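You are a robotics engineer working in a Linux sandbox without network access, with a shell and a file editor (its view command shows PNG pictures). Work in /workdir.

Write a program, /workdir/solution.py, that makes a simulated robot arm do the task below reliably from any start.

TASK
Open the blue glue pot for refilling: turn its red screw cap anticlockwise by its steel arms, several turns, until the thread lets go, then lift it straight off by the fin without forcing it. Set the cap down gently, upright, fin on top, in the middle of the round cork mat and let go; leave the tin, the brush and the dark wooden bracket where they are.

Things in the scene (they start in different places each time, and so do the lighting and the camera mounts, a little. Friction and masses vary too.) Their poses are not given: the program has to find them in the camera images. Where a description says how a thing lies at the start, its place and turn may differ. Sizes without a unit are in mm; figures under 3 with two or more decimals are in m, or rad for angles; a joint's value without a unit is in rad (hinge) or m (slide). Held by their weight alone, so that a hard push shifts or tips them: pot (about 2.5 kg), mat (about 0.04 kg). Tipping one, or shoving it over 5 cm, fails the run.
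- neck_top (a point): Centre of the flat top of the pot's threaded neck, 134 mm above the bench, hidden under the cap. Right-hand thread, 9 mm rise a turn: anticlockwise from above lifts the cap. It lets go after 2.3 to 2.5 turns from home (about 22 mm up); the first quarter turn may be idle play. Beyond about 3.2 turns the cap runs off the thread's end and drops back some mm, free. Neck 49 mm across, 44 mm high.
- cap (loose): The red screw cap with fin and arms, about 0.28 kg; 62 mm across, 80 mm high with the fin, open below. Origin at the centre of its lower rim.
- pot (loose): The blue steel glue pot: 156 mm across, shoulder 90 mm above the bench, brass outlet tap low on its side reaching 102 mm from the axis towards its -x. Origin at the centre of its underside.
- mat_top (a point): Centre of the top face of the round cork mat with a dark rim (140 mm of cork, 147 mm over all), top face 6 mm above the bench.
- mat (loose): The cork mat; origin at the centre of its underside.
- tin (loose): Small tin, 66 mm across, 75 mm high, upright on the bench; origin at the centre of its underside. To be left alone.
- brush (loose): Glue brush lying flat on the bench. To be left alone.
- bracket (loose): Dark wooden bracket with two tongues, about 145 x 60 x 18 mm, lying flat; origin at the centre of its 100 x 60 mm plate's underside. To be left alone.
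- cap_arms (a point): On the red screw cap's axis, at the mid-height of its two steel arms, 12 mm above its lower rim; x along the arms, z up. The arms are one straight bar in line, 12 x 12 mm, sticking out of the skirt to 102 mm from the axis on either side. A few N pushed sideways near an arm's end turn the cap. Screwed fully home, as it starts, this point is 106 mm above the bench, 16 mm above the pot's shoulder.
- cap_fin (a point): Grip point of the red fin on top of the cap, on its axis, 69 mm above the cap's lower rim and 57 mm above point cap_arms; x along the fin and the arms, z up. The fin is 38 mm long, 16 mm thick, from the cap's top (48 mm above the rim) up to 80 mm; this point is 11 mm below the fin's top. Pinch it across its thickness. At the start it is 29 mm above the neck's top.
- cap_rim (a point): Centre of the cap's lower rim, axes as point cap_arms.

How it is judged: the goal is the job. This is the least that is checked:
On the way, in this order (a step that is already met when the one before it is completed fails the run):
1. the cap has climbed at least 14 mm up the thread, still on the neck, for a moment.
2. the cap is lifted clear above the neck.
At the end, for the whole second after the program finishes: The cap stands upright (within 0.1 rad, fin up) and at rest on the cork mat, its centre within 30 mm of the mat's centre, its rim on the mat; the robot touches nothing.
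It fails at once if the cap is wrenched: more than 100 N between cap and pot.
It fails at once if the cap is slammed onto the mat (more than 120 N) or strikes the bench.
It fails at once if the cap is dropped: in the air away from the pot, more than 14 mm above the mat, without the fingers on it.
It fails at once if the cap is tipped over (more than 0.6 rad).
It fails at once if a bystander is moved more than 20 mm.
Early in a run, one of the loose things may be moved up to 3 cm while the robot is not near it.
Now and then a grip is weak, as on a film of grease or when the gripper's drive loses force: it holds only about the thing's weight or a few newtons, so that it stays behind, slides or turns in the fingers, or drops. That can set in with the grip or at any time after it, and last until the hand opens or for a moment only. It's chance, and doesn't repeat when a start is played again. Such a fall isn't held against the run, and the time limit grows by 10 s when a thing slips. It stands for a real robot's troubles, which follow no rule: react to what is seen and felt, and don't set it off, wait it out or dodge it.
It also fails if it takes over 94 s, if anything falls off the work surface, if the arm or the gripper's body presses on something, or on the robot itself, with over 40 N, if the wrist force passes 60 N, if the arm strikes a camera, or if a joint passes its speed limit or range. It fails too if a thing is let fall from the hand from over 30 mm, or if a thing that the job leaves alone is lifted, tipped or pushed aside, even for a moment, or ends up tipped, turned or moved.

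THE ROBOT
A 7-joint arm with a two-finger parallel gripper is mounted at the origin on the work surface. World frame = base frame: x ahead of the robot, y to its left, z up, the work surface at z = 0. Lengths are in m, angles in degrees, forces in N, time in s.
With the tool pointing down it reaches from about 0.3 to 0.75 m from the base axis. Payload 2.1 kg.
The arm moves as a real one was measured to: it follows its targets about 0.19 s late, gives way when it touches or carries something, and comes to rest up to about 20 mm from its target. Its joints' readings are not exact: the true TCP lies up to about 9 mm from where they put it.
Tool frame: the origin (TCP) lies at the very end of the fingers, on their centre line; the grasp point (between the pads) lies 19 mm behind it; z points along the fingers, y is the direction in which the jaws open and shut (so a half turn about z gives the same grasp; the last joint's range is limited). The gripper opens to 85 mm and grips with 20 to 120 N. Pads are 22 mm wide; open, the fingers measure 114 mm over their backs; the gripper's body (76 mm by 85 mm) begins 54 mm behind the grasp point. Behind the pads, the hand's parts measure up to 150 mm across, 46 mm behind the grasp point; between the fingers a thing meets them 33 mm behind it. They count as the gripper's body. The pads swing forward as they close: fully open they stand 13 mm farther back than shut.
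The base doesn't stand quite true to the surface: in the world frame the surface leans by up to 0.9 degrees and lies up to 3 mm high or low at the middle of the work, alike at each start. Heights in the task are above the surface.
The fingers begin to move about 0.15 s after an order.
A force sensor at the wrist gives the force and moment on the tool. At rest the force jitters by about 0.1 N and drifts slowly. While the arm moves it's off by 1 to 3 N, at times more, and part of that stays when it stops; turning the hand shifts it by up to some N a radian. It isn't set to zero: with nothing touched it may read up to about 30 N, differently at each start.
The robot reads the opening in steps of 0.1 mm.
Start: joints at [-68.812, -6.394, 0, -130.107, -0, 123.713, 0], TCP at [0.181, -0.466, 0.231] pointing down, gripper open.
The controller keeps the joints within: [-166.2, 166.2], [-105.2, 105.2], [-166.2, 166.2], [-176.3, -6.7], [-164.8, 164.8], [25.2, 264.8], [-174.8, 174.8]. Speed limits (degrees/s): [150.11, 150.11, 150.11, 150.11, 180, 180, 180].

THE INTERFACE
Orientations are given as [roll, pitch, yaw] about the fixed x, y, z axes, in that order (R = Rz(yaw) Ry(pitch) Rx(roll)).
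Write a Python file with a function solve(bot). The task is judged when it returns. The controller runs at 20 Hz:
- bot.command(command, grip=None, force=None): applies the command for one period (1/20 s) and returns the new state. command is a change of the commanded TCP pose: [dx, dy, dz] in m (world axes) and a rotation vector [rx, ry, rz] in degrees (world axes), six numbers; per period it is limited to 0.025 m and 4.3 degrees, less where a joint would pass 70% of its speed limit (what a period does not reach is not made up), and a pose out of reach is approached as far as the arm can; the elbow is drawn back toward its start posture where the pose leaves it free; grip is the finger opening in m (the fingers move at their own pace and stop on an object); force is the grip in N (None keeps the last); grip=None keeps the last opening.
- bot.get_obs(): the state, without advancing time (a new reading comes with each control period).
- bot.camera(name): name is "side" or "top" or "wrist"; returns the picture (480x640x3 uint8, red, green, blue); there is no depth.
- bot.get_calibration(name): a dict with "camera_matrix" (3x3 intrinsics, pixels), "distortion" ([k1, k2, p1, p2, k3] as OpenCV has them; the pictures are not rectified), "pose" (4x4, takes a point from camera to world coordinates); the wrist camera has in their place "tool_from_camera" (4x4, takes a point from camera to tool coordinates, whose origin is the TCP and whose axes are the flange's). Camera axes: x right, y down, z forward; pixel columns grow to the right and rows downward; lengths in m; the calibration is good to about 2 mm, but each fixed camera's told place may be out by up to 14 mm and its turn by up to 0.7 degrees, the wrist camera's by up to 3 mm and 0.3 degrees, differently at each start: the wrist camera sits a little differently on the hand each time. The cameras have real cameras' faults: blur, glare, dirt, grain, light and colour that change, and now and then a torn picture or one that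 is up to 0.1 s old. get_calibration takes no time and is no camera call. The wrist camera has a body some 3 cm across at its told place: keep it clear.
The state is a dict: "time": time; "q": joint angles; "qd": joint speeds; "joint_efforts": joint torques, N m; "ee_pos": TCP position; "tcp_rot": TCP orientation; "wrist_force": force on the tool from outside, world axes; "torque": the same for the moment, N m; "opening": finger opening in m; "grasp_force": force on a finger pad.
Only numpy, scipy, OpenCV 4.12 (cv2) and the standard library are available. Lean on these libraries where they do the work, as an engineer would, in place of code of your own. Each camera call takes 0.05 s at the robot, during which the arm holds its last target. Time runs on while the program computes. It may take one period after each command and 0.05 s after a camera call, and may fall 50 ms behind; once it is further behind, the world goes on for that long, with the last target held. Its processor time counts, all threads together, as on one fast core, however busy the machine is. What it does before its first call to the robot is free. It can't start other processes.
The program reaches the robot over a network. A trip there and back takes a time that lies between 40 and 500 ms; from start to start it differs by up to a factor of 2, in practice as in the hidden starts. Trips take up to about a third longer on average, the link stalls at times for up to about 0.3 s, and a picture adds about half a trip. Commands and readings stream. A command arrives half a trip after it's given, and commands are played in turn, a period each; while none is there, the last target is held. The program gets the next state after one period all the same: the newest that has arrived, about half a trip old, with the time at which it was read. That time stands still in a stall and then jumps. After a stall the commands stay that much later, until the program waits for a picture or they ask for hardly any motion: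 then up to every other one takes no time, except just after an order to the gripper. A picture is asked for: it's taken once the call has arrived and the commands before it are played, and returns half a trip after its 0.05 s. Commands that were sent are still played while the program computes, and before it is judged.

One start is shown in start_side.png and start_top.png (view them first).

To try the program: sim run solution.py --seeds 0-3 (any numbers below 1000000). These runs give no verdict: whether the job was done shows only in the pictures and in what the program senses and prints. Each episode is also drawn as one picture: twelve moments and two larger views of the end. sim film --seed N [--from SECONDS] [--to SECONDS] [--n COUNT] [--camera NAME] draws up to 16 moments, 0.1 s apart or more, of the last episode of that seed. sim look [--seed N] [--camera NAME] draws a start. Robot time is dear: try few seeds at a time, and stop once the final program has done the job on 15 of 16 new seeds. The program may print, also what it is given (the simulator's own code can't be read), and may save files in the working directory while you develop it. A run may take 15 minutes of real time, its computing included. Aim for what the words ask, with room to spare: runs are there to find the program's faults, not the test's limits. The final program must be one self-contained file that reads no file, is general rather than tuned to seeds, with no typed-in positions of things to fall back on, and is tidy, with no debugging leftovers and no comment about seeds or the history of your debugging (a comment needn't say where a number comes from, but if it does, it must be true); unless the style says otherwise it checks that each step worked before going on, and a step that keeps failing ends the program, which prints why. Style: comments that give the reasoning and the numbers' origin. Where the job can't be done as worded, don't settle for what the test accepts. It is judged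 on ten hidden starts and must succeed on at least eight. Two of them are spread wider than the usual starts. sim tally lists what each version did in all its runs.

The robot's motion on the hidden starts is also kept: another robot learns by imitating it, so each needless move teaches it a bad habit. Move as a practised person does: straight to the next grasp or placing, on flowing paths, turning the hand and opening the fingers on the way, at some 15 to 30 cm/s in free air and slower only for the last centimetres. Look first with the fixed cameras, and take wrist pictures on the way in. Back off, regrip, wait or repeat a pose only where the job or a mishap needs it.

View /workdir/start_side.png

View /workdir/start_top.png

```bash
cd /workdir; ls -la; sim --help; sim run --help; sim look --help; sim film --help; nproc; python3 -V
```

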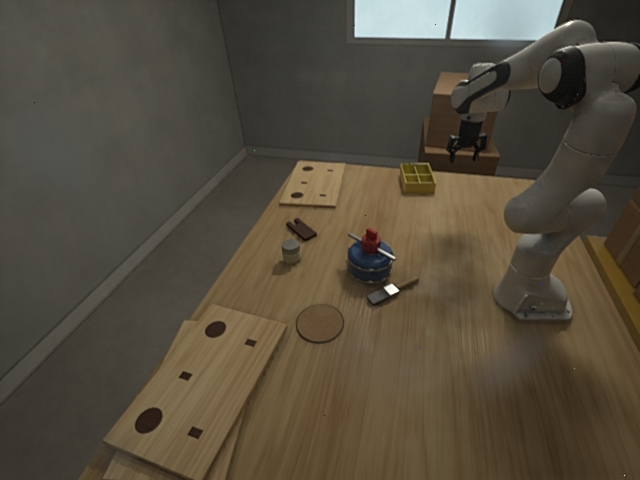

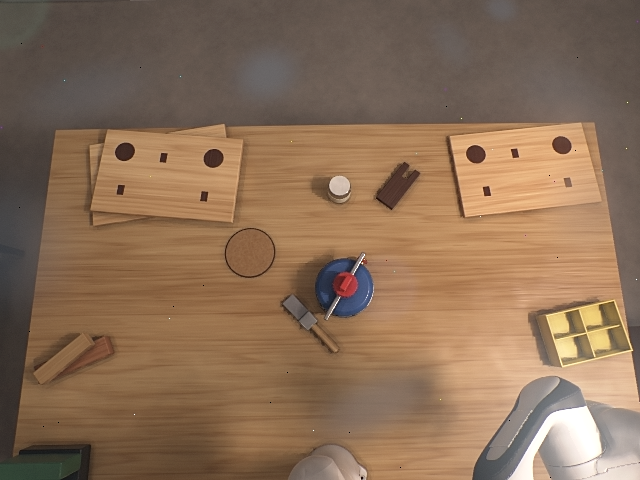

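```text
total 704
drwxr-xr-x  3 agent agent   4096 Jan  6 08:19 .
drwxr-xr-x 23 root  root    4096 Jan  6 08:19 ..
drwxr-xr-x  2 agent agent   4096 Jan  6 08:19 pics
-rw-r--r--  1 agent agent 325019 Jan  1  1970 start_side.png
-rw-r--r--  1 agent agent 377296 Jan  1  1970 start_top.png
usage: sim [-h] {run,look,film,tally} ...

positional arguments:
  {run,look,film,tally}

options:
  -h, --help            show this help message and exit
usage: sim run [-h] [--seeds SEEDS] [--film] program

positional arguments:
  program

options:
  -h, --help     show this help message and exit
  --seeds SEEDS
  --film
usage: sim look [-h] [--seed SEED] [--camera CAMERA]

options:
  -h, --help       show this help message and exit
  --seed SEED
  --camera CAMERA
usage: sim film [-h] [--seed SEED] [--from START] [--to STOP] [--n N]
                [--camera CAMERA]

options:
  -h, --help       show this help message and exit
  --seed SEED
  --from START
  --to STOP
  --n N
  --camera CAMERA
4
Python 3.13.15
```

```bash
cd /workdir; mkdir -p dev data; cat > dev/probe.py <<'E'
import numpy as np, cv2, pickle, time, os
def solve(bot):
    o=bot.get_obs(); print(o)
    d={'obs':o}
    for n in ('top','side','wrist'):
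        d[n]=bot.camera(n); d[n+'_cal']=bot.get_calibration(n); print(n,d[n+'_cal'], bot.get_obs()['time'])
    k=0
    while os.path.exists(f'data/start{k}.pkl'): k+=1
    tag=int(abs(d['top_cal']['pose'][0][3])*1e6)
    pickle.dump(d,open(f'data/start_{tag}.pkl','wb')); print(tag, os.getcwd())
E
sim run dev/probe.py --seeds 0-1; ls data pics
```

```text
seed 0: ran (1.81 s)
  peaks (forces smoothed over 0.04 s; joint_speed as a share of its limit): {'wrist_N': 0.07, 'joint_speed': 0.0}
  printed:
    {'time': 0.0, 'q': array([-6.88132277e+01, -6.00801108e+00,  3.16971380e-03, -1.30067232e+02,
           -4.78233110e-04,  1.23715516e+02,  1.89224230e-03]), 'qd': array([-0.11863521, -0.04434439, -0.09230225,  0.00955868,  0.05263541,
            0.1695241 , -0.08477336]), 'joint_efforts': array([ -0.36873776, -27.96963069,  -0.50781832,  23.34134761,
             0.65746365,   2.54273404,  -0.05989547]), 'ee_pos': array([ 0.1805912 , -0.46584079,  0.2282654 ]), 'tcp_rot': array([179.99926067,   0.34370456, -68.81170417]), 'wrist_force': array([  3.37147448,   6.41883091, -10.74764105]), 'torque': array([ 0.1996632 , -0.0104096 ,  0.05325079]), 'grasp_force': 0.0, 'opening': 0.08537600000000001}
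    top {'camera_matrix': array([[431.4       ,   0.        , 329.14666667],
           [  0.        , 430.93333333, 240.1       ],
           [  0.        ,   0.        ,   1.        ]]), 'distortion': array([-5.457e-02,  6.415e-02,  2.800e-04, -1.000e-05, -2.073e-02]), 'pose': array([[-0.02992867, -0.97156533,  0.23487248,  0.34606397],
           [-0.99954509,  0.02996641, -0.00340921,  0.00243059],
           [-0.00372601, -0.23486767, -0.97202021,  1.23297951],
           [ 0.        ,  0.        ,  0.        ,  1.        ]])} 0.1333
    side {'camera_matrix': array([[347.22      ,   0.        , 337.19333333],
           [  0.        , 347.22      , 243.21333333],
           [  0.        ,   0.        ,   1.        ]]), 'distortion': array([0., 0., 0., 0., 0.]), 'pose': array([[-0.9594922 , -0.17980656,  0.21689702,  0.36225374],
           [-0.28166815,  0.59541945, -0.75242191,  0.86410239],
           [ 0.00614569, -0.78303594, -0.6219461 ,  0.82051494],
           [ 0.        ,  0.        ,  0.        ,  1.        ]])} 0.2667
    wrist {'camera_matrix': array([[432.4,   0. , 320.5],
           [  0. , 432.2, 239.9],
           [  0. ,   0. ,   1. ]]), 'distortion': array([-0.028 ,  0.0185,  0.    ,  0.    ,  0.    ]), 'tool_from_camera': array([[-4.77296706e-04,  9.50123728e-01,  3.11872849e-01,
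            -8.06986656e-02],
           [-9.99999441e-01, -7.47614562e-04,  7.47195200e-04,
             1.17715071e-02],
           [ 9.43088572e-04, -3.11872318e-01,  9.50123554e-01,
            -1.42528025e-01],
           [ 0.00000000e+00,  0.00000000e+00,  0.00000000e+00,
             1.00000000e+00]])} 0.4667
    346063 /workdir
seed 1: ran (1.67 s)
  peaks (forces smoothed over 0.04 s; joint_speed as a share of its limit): {'wrist_N': 0.07, 'joint_speed': 0.0}
  printed:
    {'time': 0.0, 'q': array([-6.88120206e+01, -6.00690491e+00,  1.48641806e-03, -1.30068434e+02,
           -1.37264975e-04,  1.23718709e+02, -4.93519603e-04]), 'qd': array([-0.10196311, -0.00200325,  0.12521759,  0.10818997,  0.06694685,
            0.08298292, -0.05210969]), 'joint_efforts': array([ -0.36796546, -27.96388404,  -0.50505569,  23.34818835,
             0.66258269,   2.54494116,  -0.05998545]), 'ee_pos': array([ 0.18059041, -0.4658461 ,  0.22825111]), 'tcp_rot': array([179.99973368,   0.34281958, -68.80997359]), 'wrist_force': array([ 0.93897791, -6.16285296, -2.7726008 ]), 'torque': array([ 0.01861437, -0.01482237,  0.01151234]), 'grasp_force': 0.0, 'opening': 0.08537600000000001}
    top {'camera_matrix': array([[431.4       ,   0.        , 329.14666667],
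           [  0.        , 430.93333333, 240.1       ],
           [  0.        ,   0.        ,   1.        ]]), 'distortion': array([-5.457e-02,  6.415e-02,  2.800e-04, -1.000e-05, -2.073e-02]), 'pose': array([[-0.0381993 , -0.96924696,  0.24310729,  0.31845476],
           [-0.99914092,  0.04095924,  0.00630639,  0.01601718],
           [-0.01606993, -0.24265754, -0.96997891,  1.24729634],
           [ 0.        ,  0.        ,  0.        ,  1.        ]])} 0.0917
    side {'camera_matrix': array([[347.22      ,   0.        , 337.19333333],
           [  0.        , 347.22      , 243.21333333],
           [  0.        ,   0.        ,   1.        ]]), 'distortion': array([0., 0., 0., 0., 0.]), 'pose': array([[-0.9680115 , -0.13457874,  0.21176001,  0.36182214],
           [-0.2493355 ,  0.61024172, -0.75195535,  0.87759351],
           [-0.02802758, -0.78070072, -0.62427626,  0.83589549],
           [ 0.        ,  0.        ,  0.        ,  1.        ]])} 0.2167
    wrist {'camera_matrix': array([[432.4,   0. , 320.5],
           [  0. , 432.2, 239.9],
           [  0. ,   0. ,   1. ]]), 'distortion': array([-0.028 ,  0.0185,  0.    ,  0.    ,  0.    ]), 'tool_from_camera': array([[-4.77296706e-04,  9.50123728e-01,  3.11872849e-01,
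            -8.06985327e-02],
           [-9.99999441e-01, -7.47614562e-04,  7.47195200e-04,
             1.17716463e-02],
           [ 9.43088572e-04, -3.11872318e-01,  9.50123554e-01,
            -1.42525857e-01],
           [ 0.00000000e+00,  0.00000000e+00,  0.00000000e+00,
             1.00000000e+00]])} 0.3417
    318454 /workdir
2 run
data:
start_318454.pkl
start_346063.pkl

pics:
```

```bash
cd /workdir; cat > dev/probe.py <<'E'
import numpy as np, cv2, pickle, time, os
def solve(bot):
    o=bot.get_obs()
    d={'obs':o}
    for n in ('top','side','wrist'):
        d[n]=bot.camera(n); d[n+'_cal']=bot.get_calibration(n)
    tag=int(abs(d['top_cal']['pose'][0][3])*1e6)
    pickle.dump(d,open(f'data/start_{tag}.pkl','wb')); print(tag, bot.get_obs()['time'])
E
sim run dev/probe.py --seeds 2-15 | grep -v peaks | tr '\n' ' '; ls . pics
cat > dev/mont.py <<'E'
import pickle,glob,numpy as np,cv2,os
fs=sorted(glob.glob('data/start_*.pkl'),key=os.path.getmtime)
ds=[pickle.load(open(f,'rb')) for f in fs]
for n,sl in (('top',np.s_[110:430,120:540]),('side',np.s_[140:420,160:560])):
    ims=[d[n][sl][...,::-1] for d in ds[:16]]
    cv2.imwrite(f'pics/m_{n}.png',np.vstack([np.hstack(ims[i:i+4]) for i in range(0,16,4)]))
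cv2.imwrite('pics/w.png',ds[0]['wrist'][...,::-1])
E
python3 dev/mont.py
```

View /workdir/pics/m_top.png

View /workdir/pics/m_side.png

View /workdir/pics/w.png

```text
seed 2: ran (1.84 s)   printed:     336690 0.5083 seed 3: ran (1.81 s)   printed:     348799 0.475 seed 4: ran (1.83 s)   printed:     321152 0.4917 seed 5: ran (1.95 s)   printed:     332705 0.6083 seed 6: ran (1.79 s)   printed:     356215 0.45 seed 7: ran (1.69 s)   printed:     313440 0.3667 seed 8: ran (1.78 s)   printed:     354343 0.45 seed 9: ran (1.8 s)   printed:     337912 0.45 seed 10: ran (1.77 s)   printed:     359846 0.4333 seed 11: ran (1.72 s)   printed:     325007 0.4 seed 12: ran (1.66 s)   printed:     338068 0.3417 seed 13: ran (1.82 s)   printed:     356585 0.4917 seed 14: ran (1.8 s)   printed:     352562 0.4583 seed 15: ran (1.69 s)   printed:     334252 0.3667 14 run .:
data
dev
pics
start_side.png
start_top.png

pics:
```

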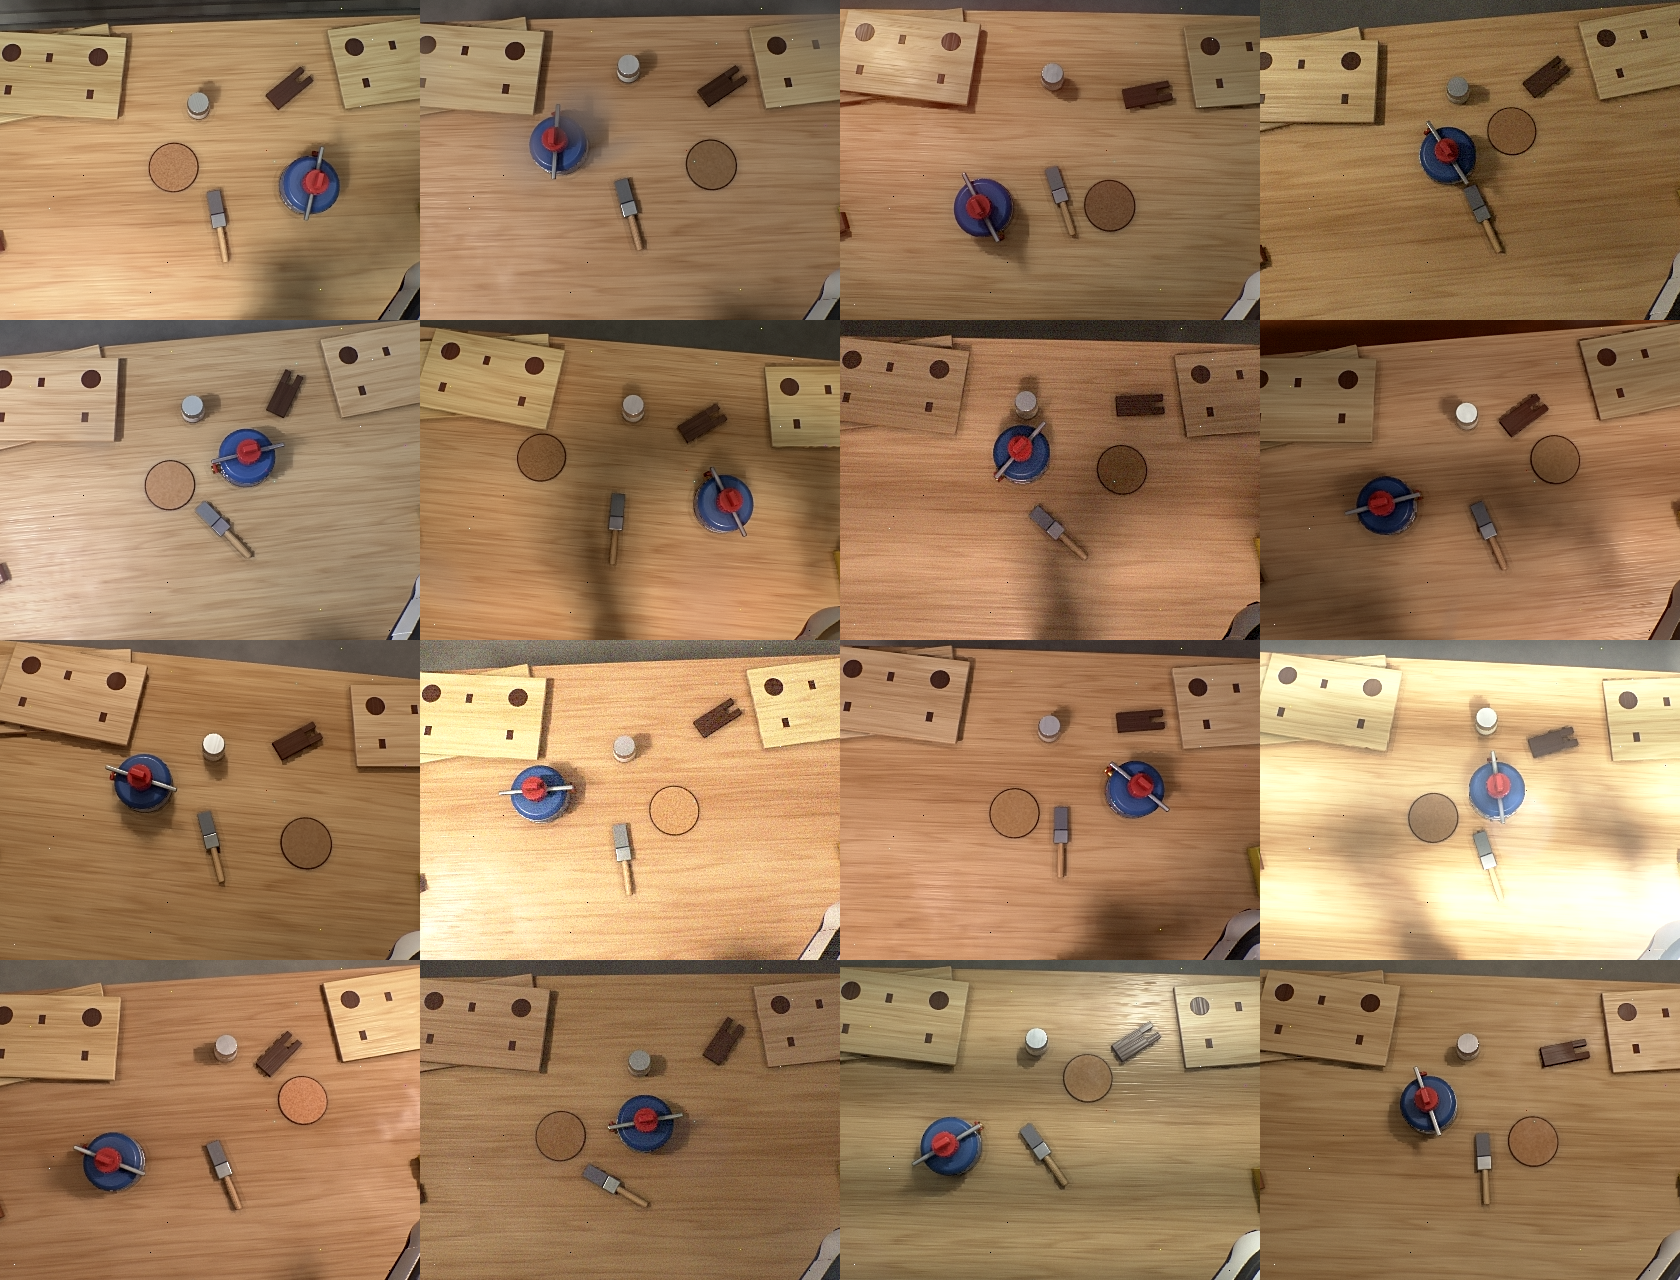

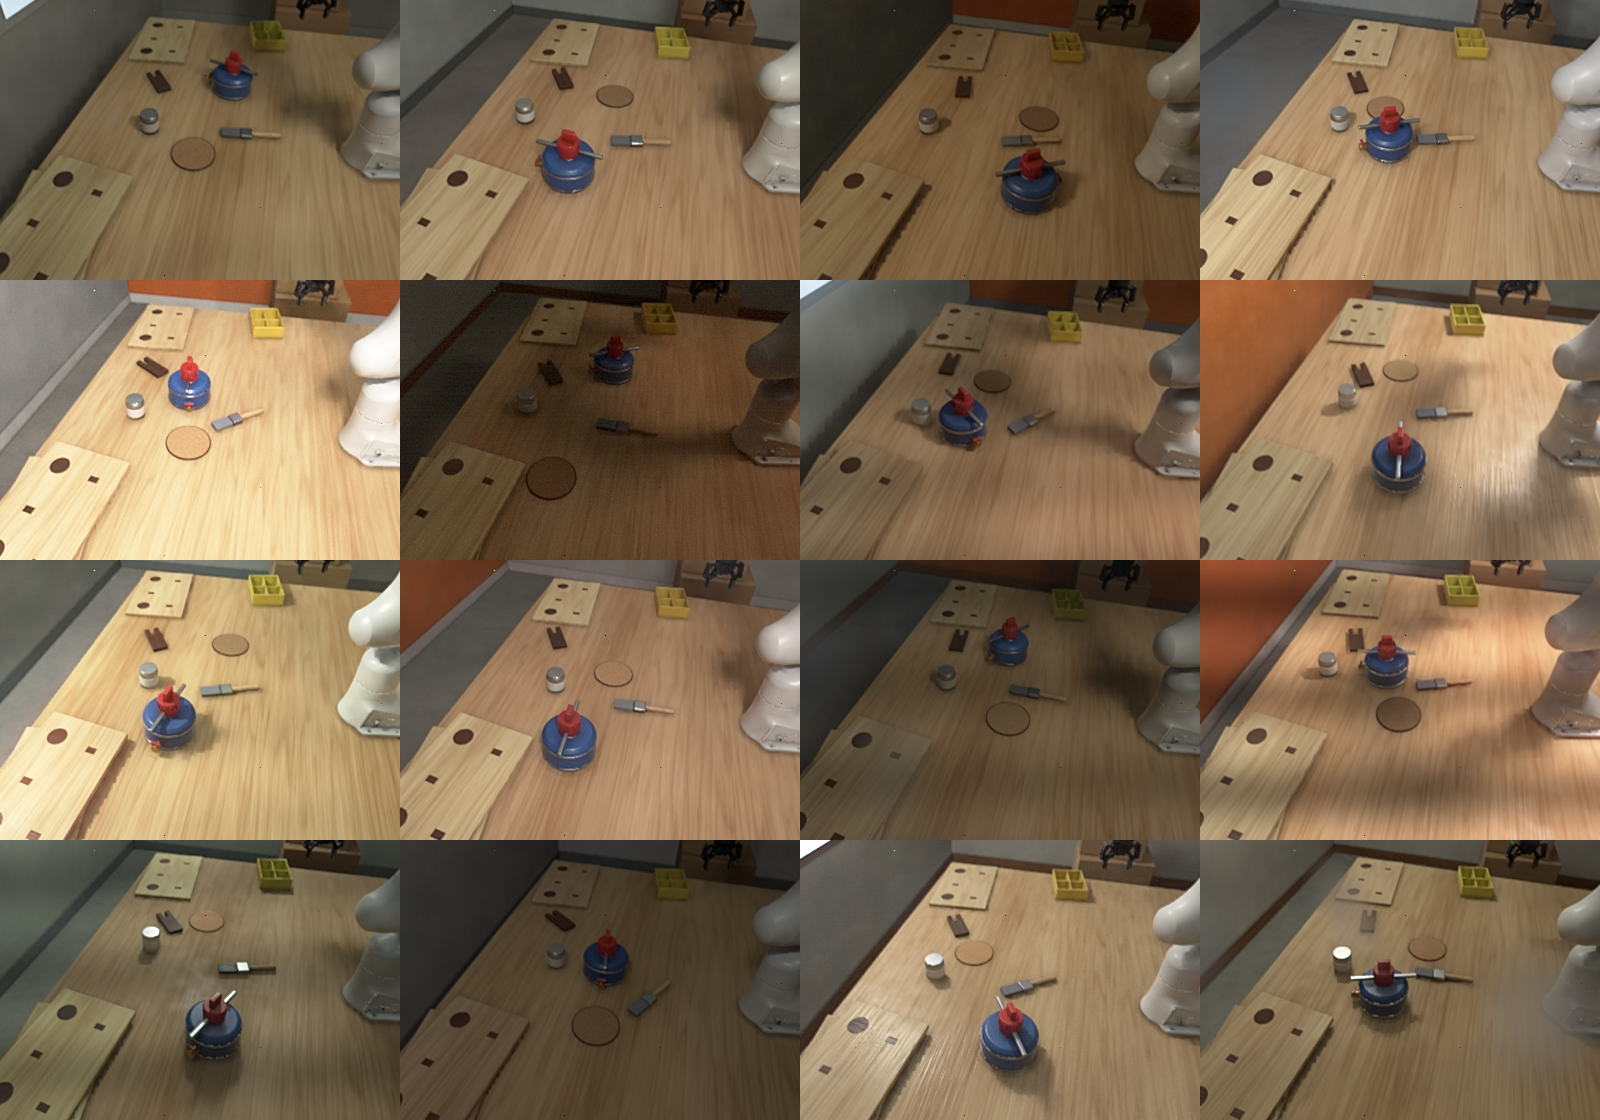

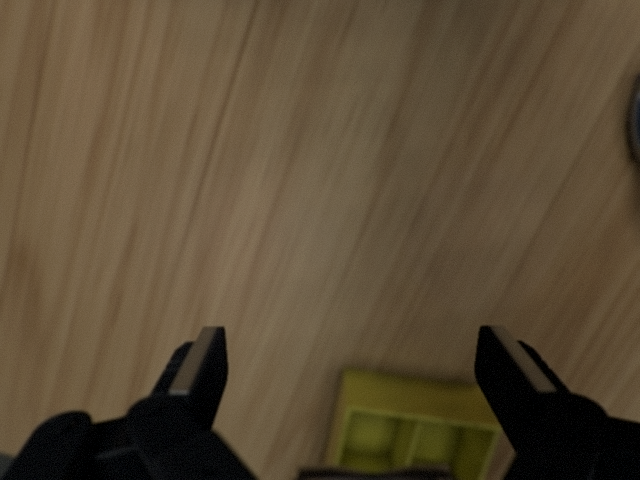

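```bash
cd /workdir; cat > dev/vis0.py <<'E'
import numpy as np, cv2
cv2.setNumThreads(1)
class View:
    def __init__(s,img,cal,pose):
        s.img=img; s.K=np.array(cal['camera_matrix']); s.D=np.array(cal['distortion']); s.T=np.array(pose)
    def project(s,P):
        P=np.asarray(P,float); c=(P-s.T[:3,3])@s.T[:3,:3]
        x=c[...,0]/c[...,2]; y=c[...,1]/c[...,2]; k1,k2,p1,p2,k3=s.D; r=x*x+y*y
        g=1+r*(k1+r*(k2+r*k3))
        return np.stack([s.K[0,0]*(x*g+2*p1*x*y+p2*(r+2*x*x))+s.K[0,2], s.K[1,1]*(y*g+p1*(r+2*y*y)+2*p2*x*y)+s.K[1,2]],-1)
    def back(s,uv,z):
        n=cv2.undistortPoints(np.asarray(uv,float).reshape(-1,1,2),s.K,s.D).reshape(-1,2)
        d=np.c_[n,np.ones(len(n))]@s.T[:3,:3].T
        return s.T[:3,3]+d*((z-s.T[2,3])/d[:,2])[:,None]
    def sample(s,im,P):
        uv=s.project(P).astype(np.float32)
        return cv2.remap(im,uv[...,0],uv[...,1],cv2.INTER_LINEAR)
def coarse(v):
    f=cv2.GaussianBlur(v.img,(0,0),1).astype(np.float32)+8
    blue=(f[...,2]-f[...,0])/f.sum(2)
    m=(blue>0.08).astype(np.uint8); m=cv2.morphologyEx(m,cv2.MORPH_CLOSE,np.ones((9,9)))
    n,l,st,c=cv2.connectedComponentsWithStats(m)
    best=None
    for i in range(1,n):
        p=v.back(c[i],0.08)[0]
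        if 0.25<p[0]<0.8 and abs(p[1])<.5 and (best is None or st[i,4]>best[0]): best=(st[i,4],p)
    p=best[1]
    a=np.radians(np.arange(0,180,1.)); r=np.r_[-np.arange(.04,.07,.003),np.arange(.04,.07,.003)]
    P=np.stack([p[0]+np.outer(np.cos(a),r),p[1]+np.outer(np.sin(a),r),np.full((180,len(r)),.108)],-1)
    return p[:2],a[np.argmin(v.sample(blue,P).mean(1))]
E
cat > dev/exp1.py <<'E'
import sys; sys.path.insert(0,'/workdir/dev')
exec(open('/workdir/dev/vis0.py').read())
import pickle
from scipy.spatial.transform import Rotation as Rot
def solve(bot):
    o=bot.get_obs(); cal=bot.get_calibration('top'); top=bot.camera('top'); v=View(top,cal,cal['pose'])
    p,a=coarse(v); print(p,np.degrees(a))
    S=dict(c=np.array([0.181,-0.466,0.231]),yaw=-68.812); log=[]; pics=[]
    def step(c,yaw,grip=None):
        o=bot.command(list(c-S['c'])+[0,0,yaw-S['yaw']],grip=grip); S['c']=c.copy(); S['yaw']=yaw
        log.append((c.copy(),yaw,o)); return o
    def go(c,yaw,T,grip=None):
        c0=S['c'].copy(); y0=S['yaw']; n=int(T*20)
        for i in range(1,n+1):
            s=i/n; s=s**3*(10-15*s+6*s*s); step(c0+(np.array(c)-c0)*s,y0+(yaw-y0)*s,grip)
    def hold(T,grip=None):
        for i in range(int(T*20)): step(S['c'],S['yaw'],grip)
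    def pic(n='wrist'):
        o0=bot.get_obs(); im=bot.camera(n); pics.append((n,im,o0,bot.get_obs(),len(log)))
    go([p[0],p[1],.30],0,2.5,0.0); pic(); hold(1); pic(); pic('side')
    go([p[0],p[1],.23],0,1); hold(1); pic()
    go([p[0]+.09,p[1],.23],0,1); hold(1); pic()
    th=0
    for i in range(200):
        w=2.0*min(1,(i+1)/15,(200-i)/15); th+=w*.05
        step(np.array([p[0]+.09*np.cos(th),p[1]+.09*np.sin(th),.23]),0)
    hold(1); pic()
    go([p[0],p[1],.24],60,1.5,0.05); hold(1); pic()
    go([p[0],p[1],.19],60,1); hold(1); pic()
    pickle.dump(dict(log=log,pics=pics,top=top,p=p,a=a,cal={n:bot.get_calibration(n) for n in('top','side','wrist')}),open(f'data/exp1_{int(cal["pose"][0][3]*1e6)}.pkl','wb'))
E
sim run dev/exp1.py --seeds 0-1; python3 -c "import matplotlib; print('mpl')"; ls pics
```

```text
seed 0: ran (26.37 s)
  peaks (forces smoothed over 0.04 s; joint_speed as a share of its limit): {'wrist_N': 1.24, 'joint_speed': 0.37}
  printed:
    [0.57286413 0.19886726] 2.0
seed 1: ran (25.48 s)
  peaks (forces smoothed over 0.04 s; joint_speed as a share of its limit): {'wrist_N': 0.8, 'joint_speed': 0.42}
  printed:
    [ 0.44499891 -0.23877224] 168.0
seed 0 drawn, picture: /workdir/pics/film_18_0.png
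seed 1 drawn, picture: /workdir/pics/film_18_1.png
2 run
film_18_0.png
film_18_1.png
m_side.png
m_top.png
w.png
Traceback (most recent call last):
  File "<string>", line 1, in <module>
    import matplotlib; print('mpl')
    ^^^^^^^^^^^^^^^^^
ModuleNotFoundError: No module named 'matplotlib'
```

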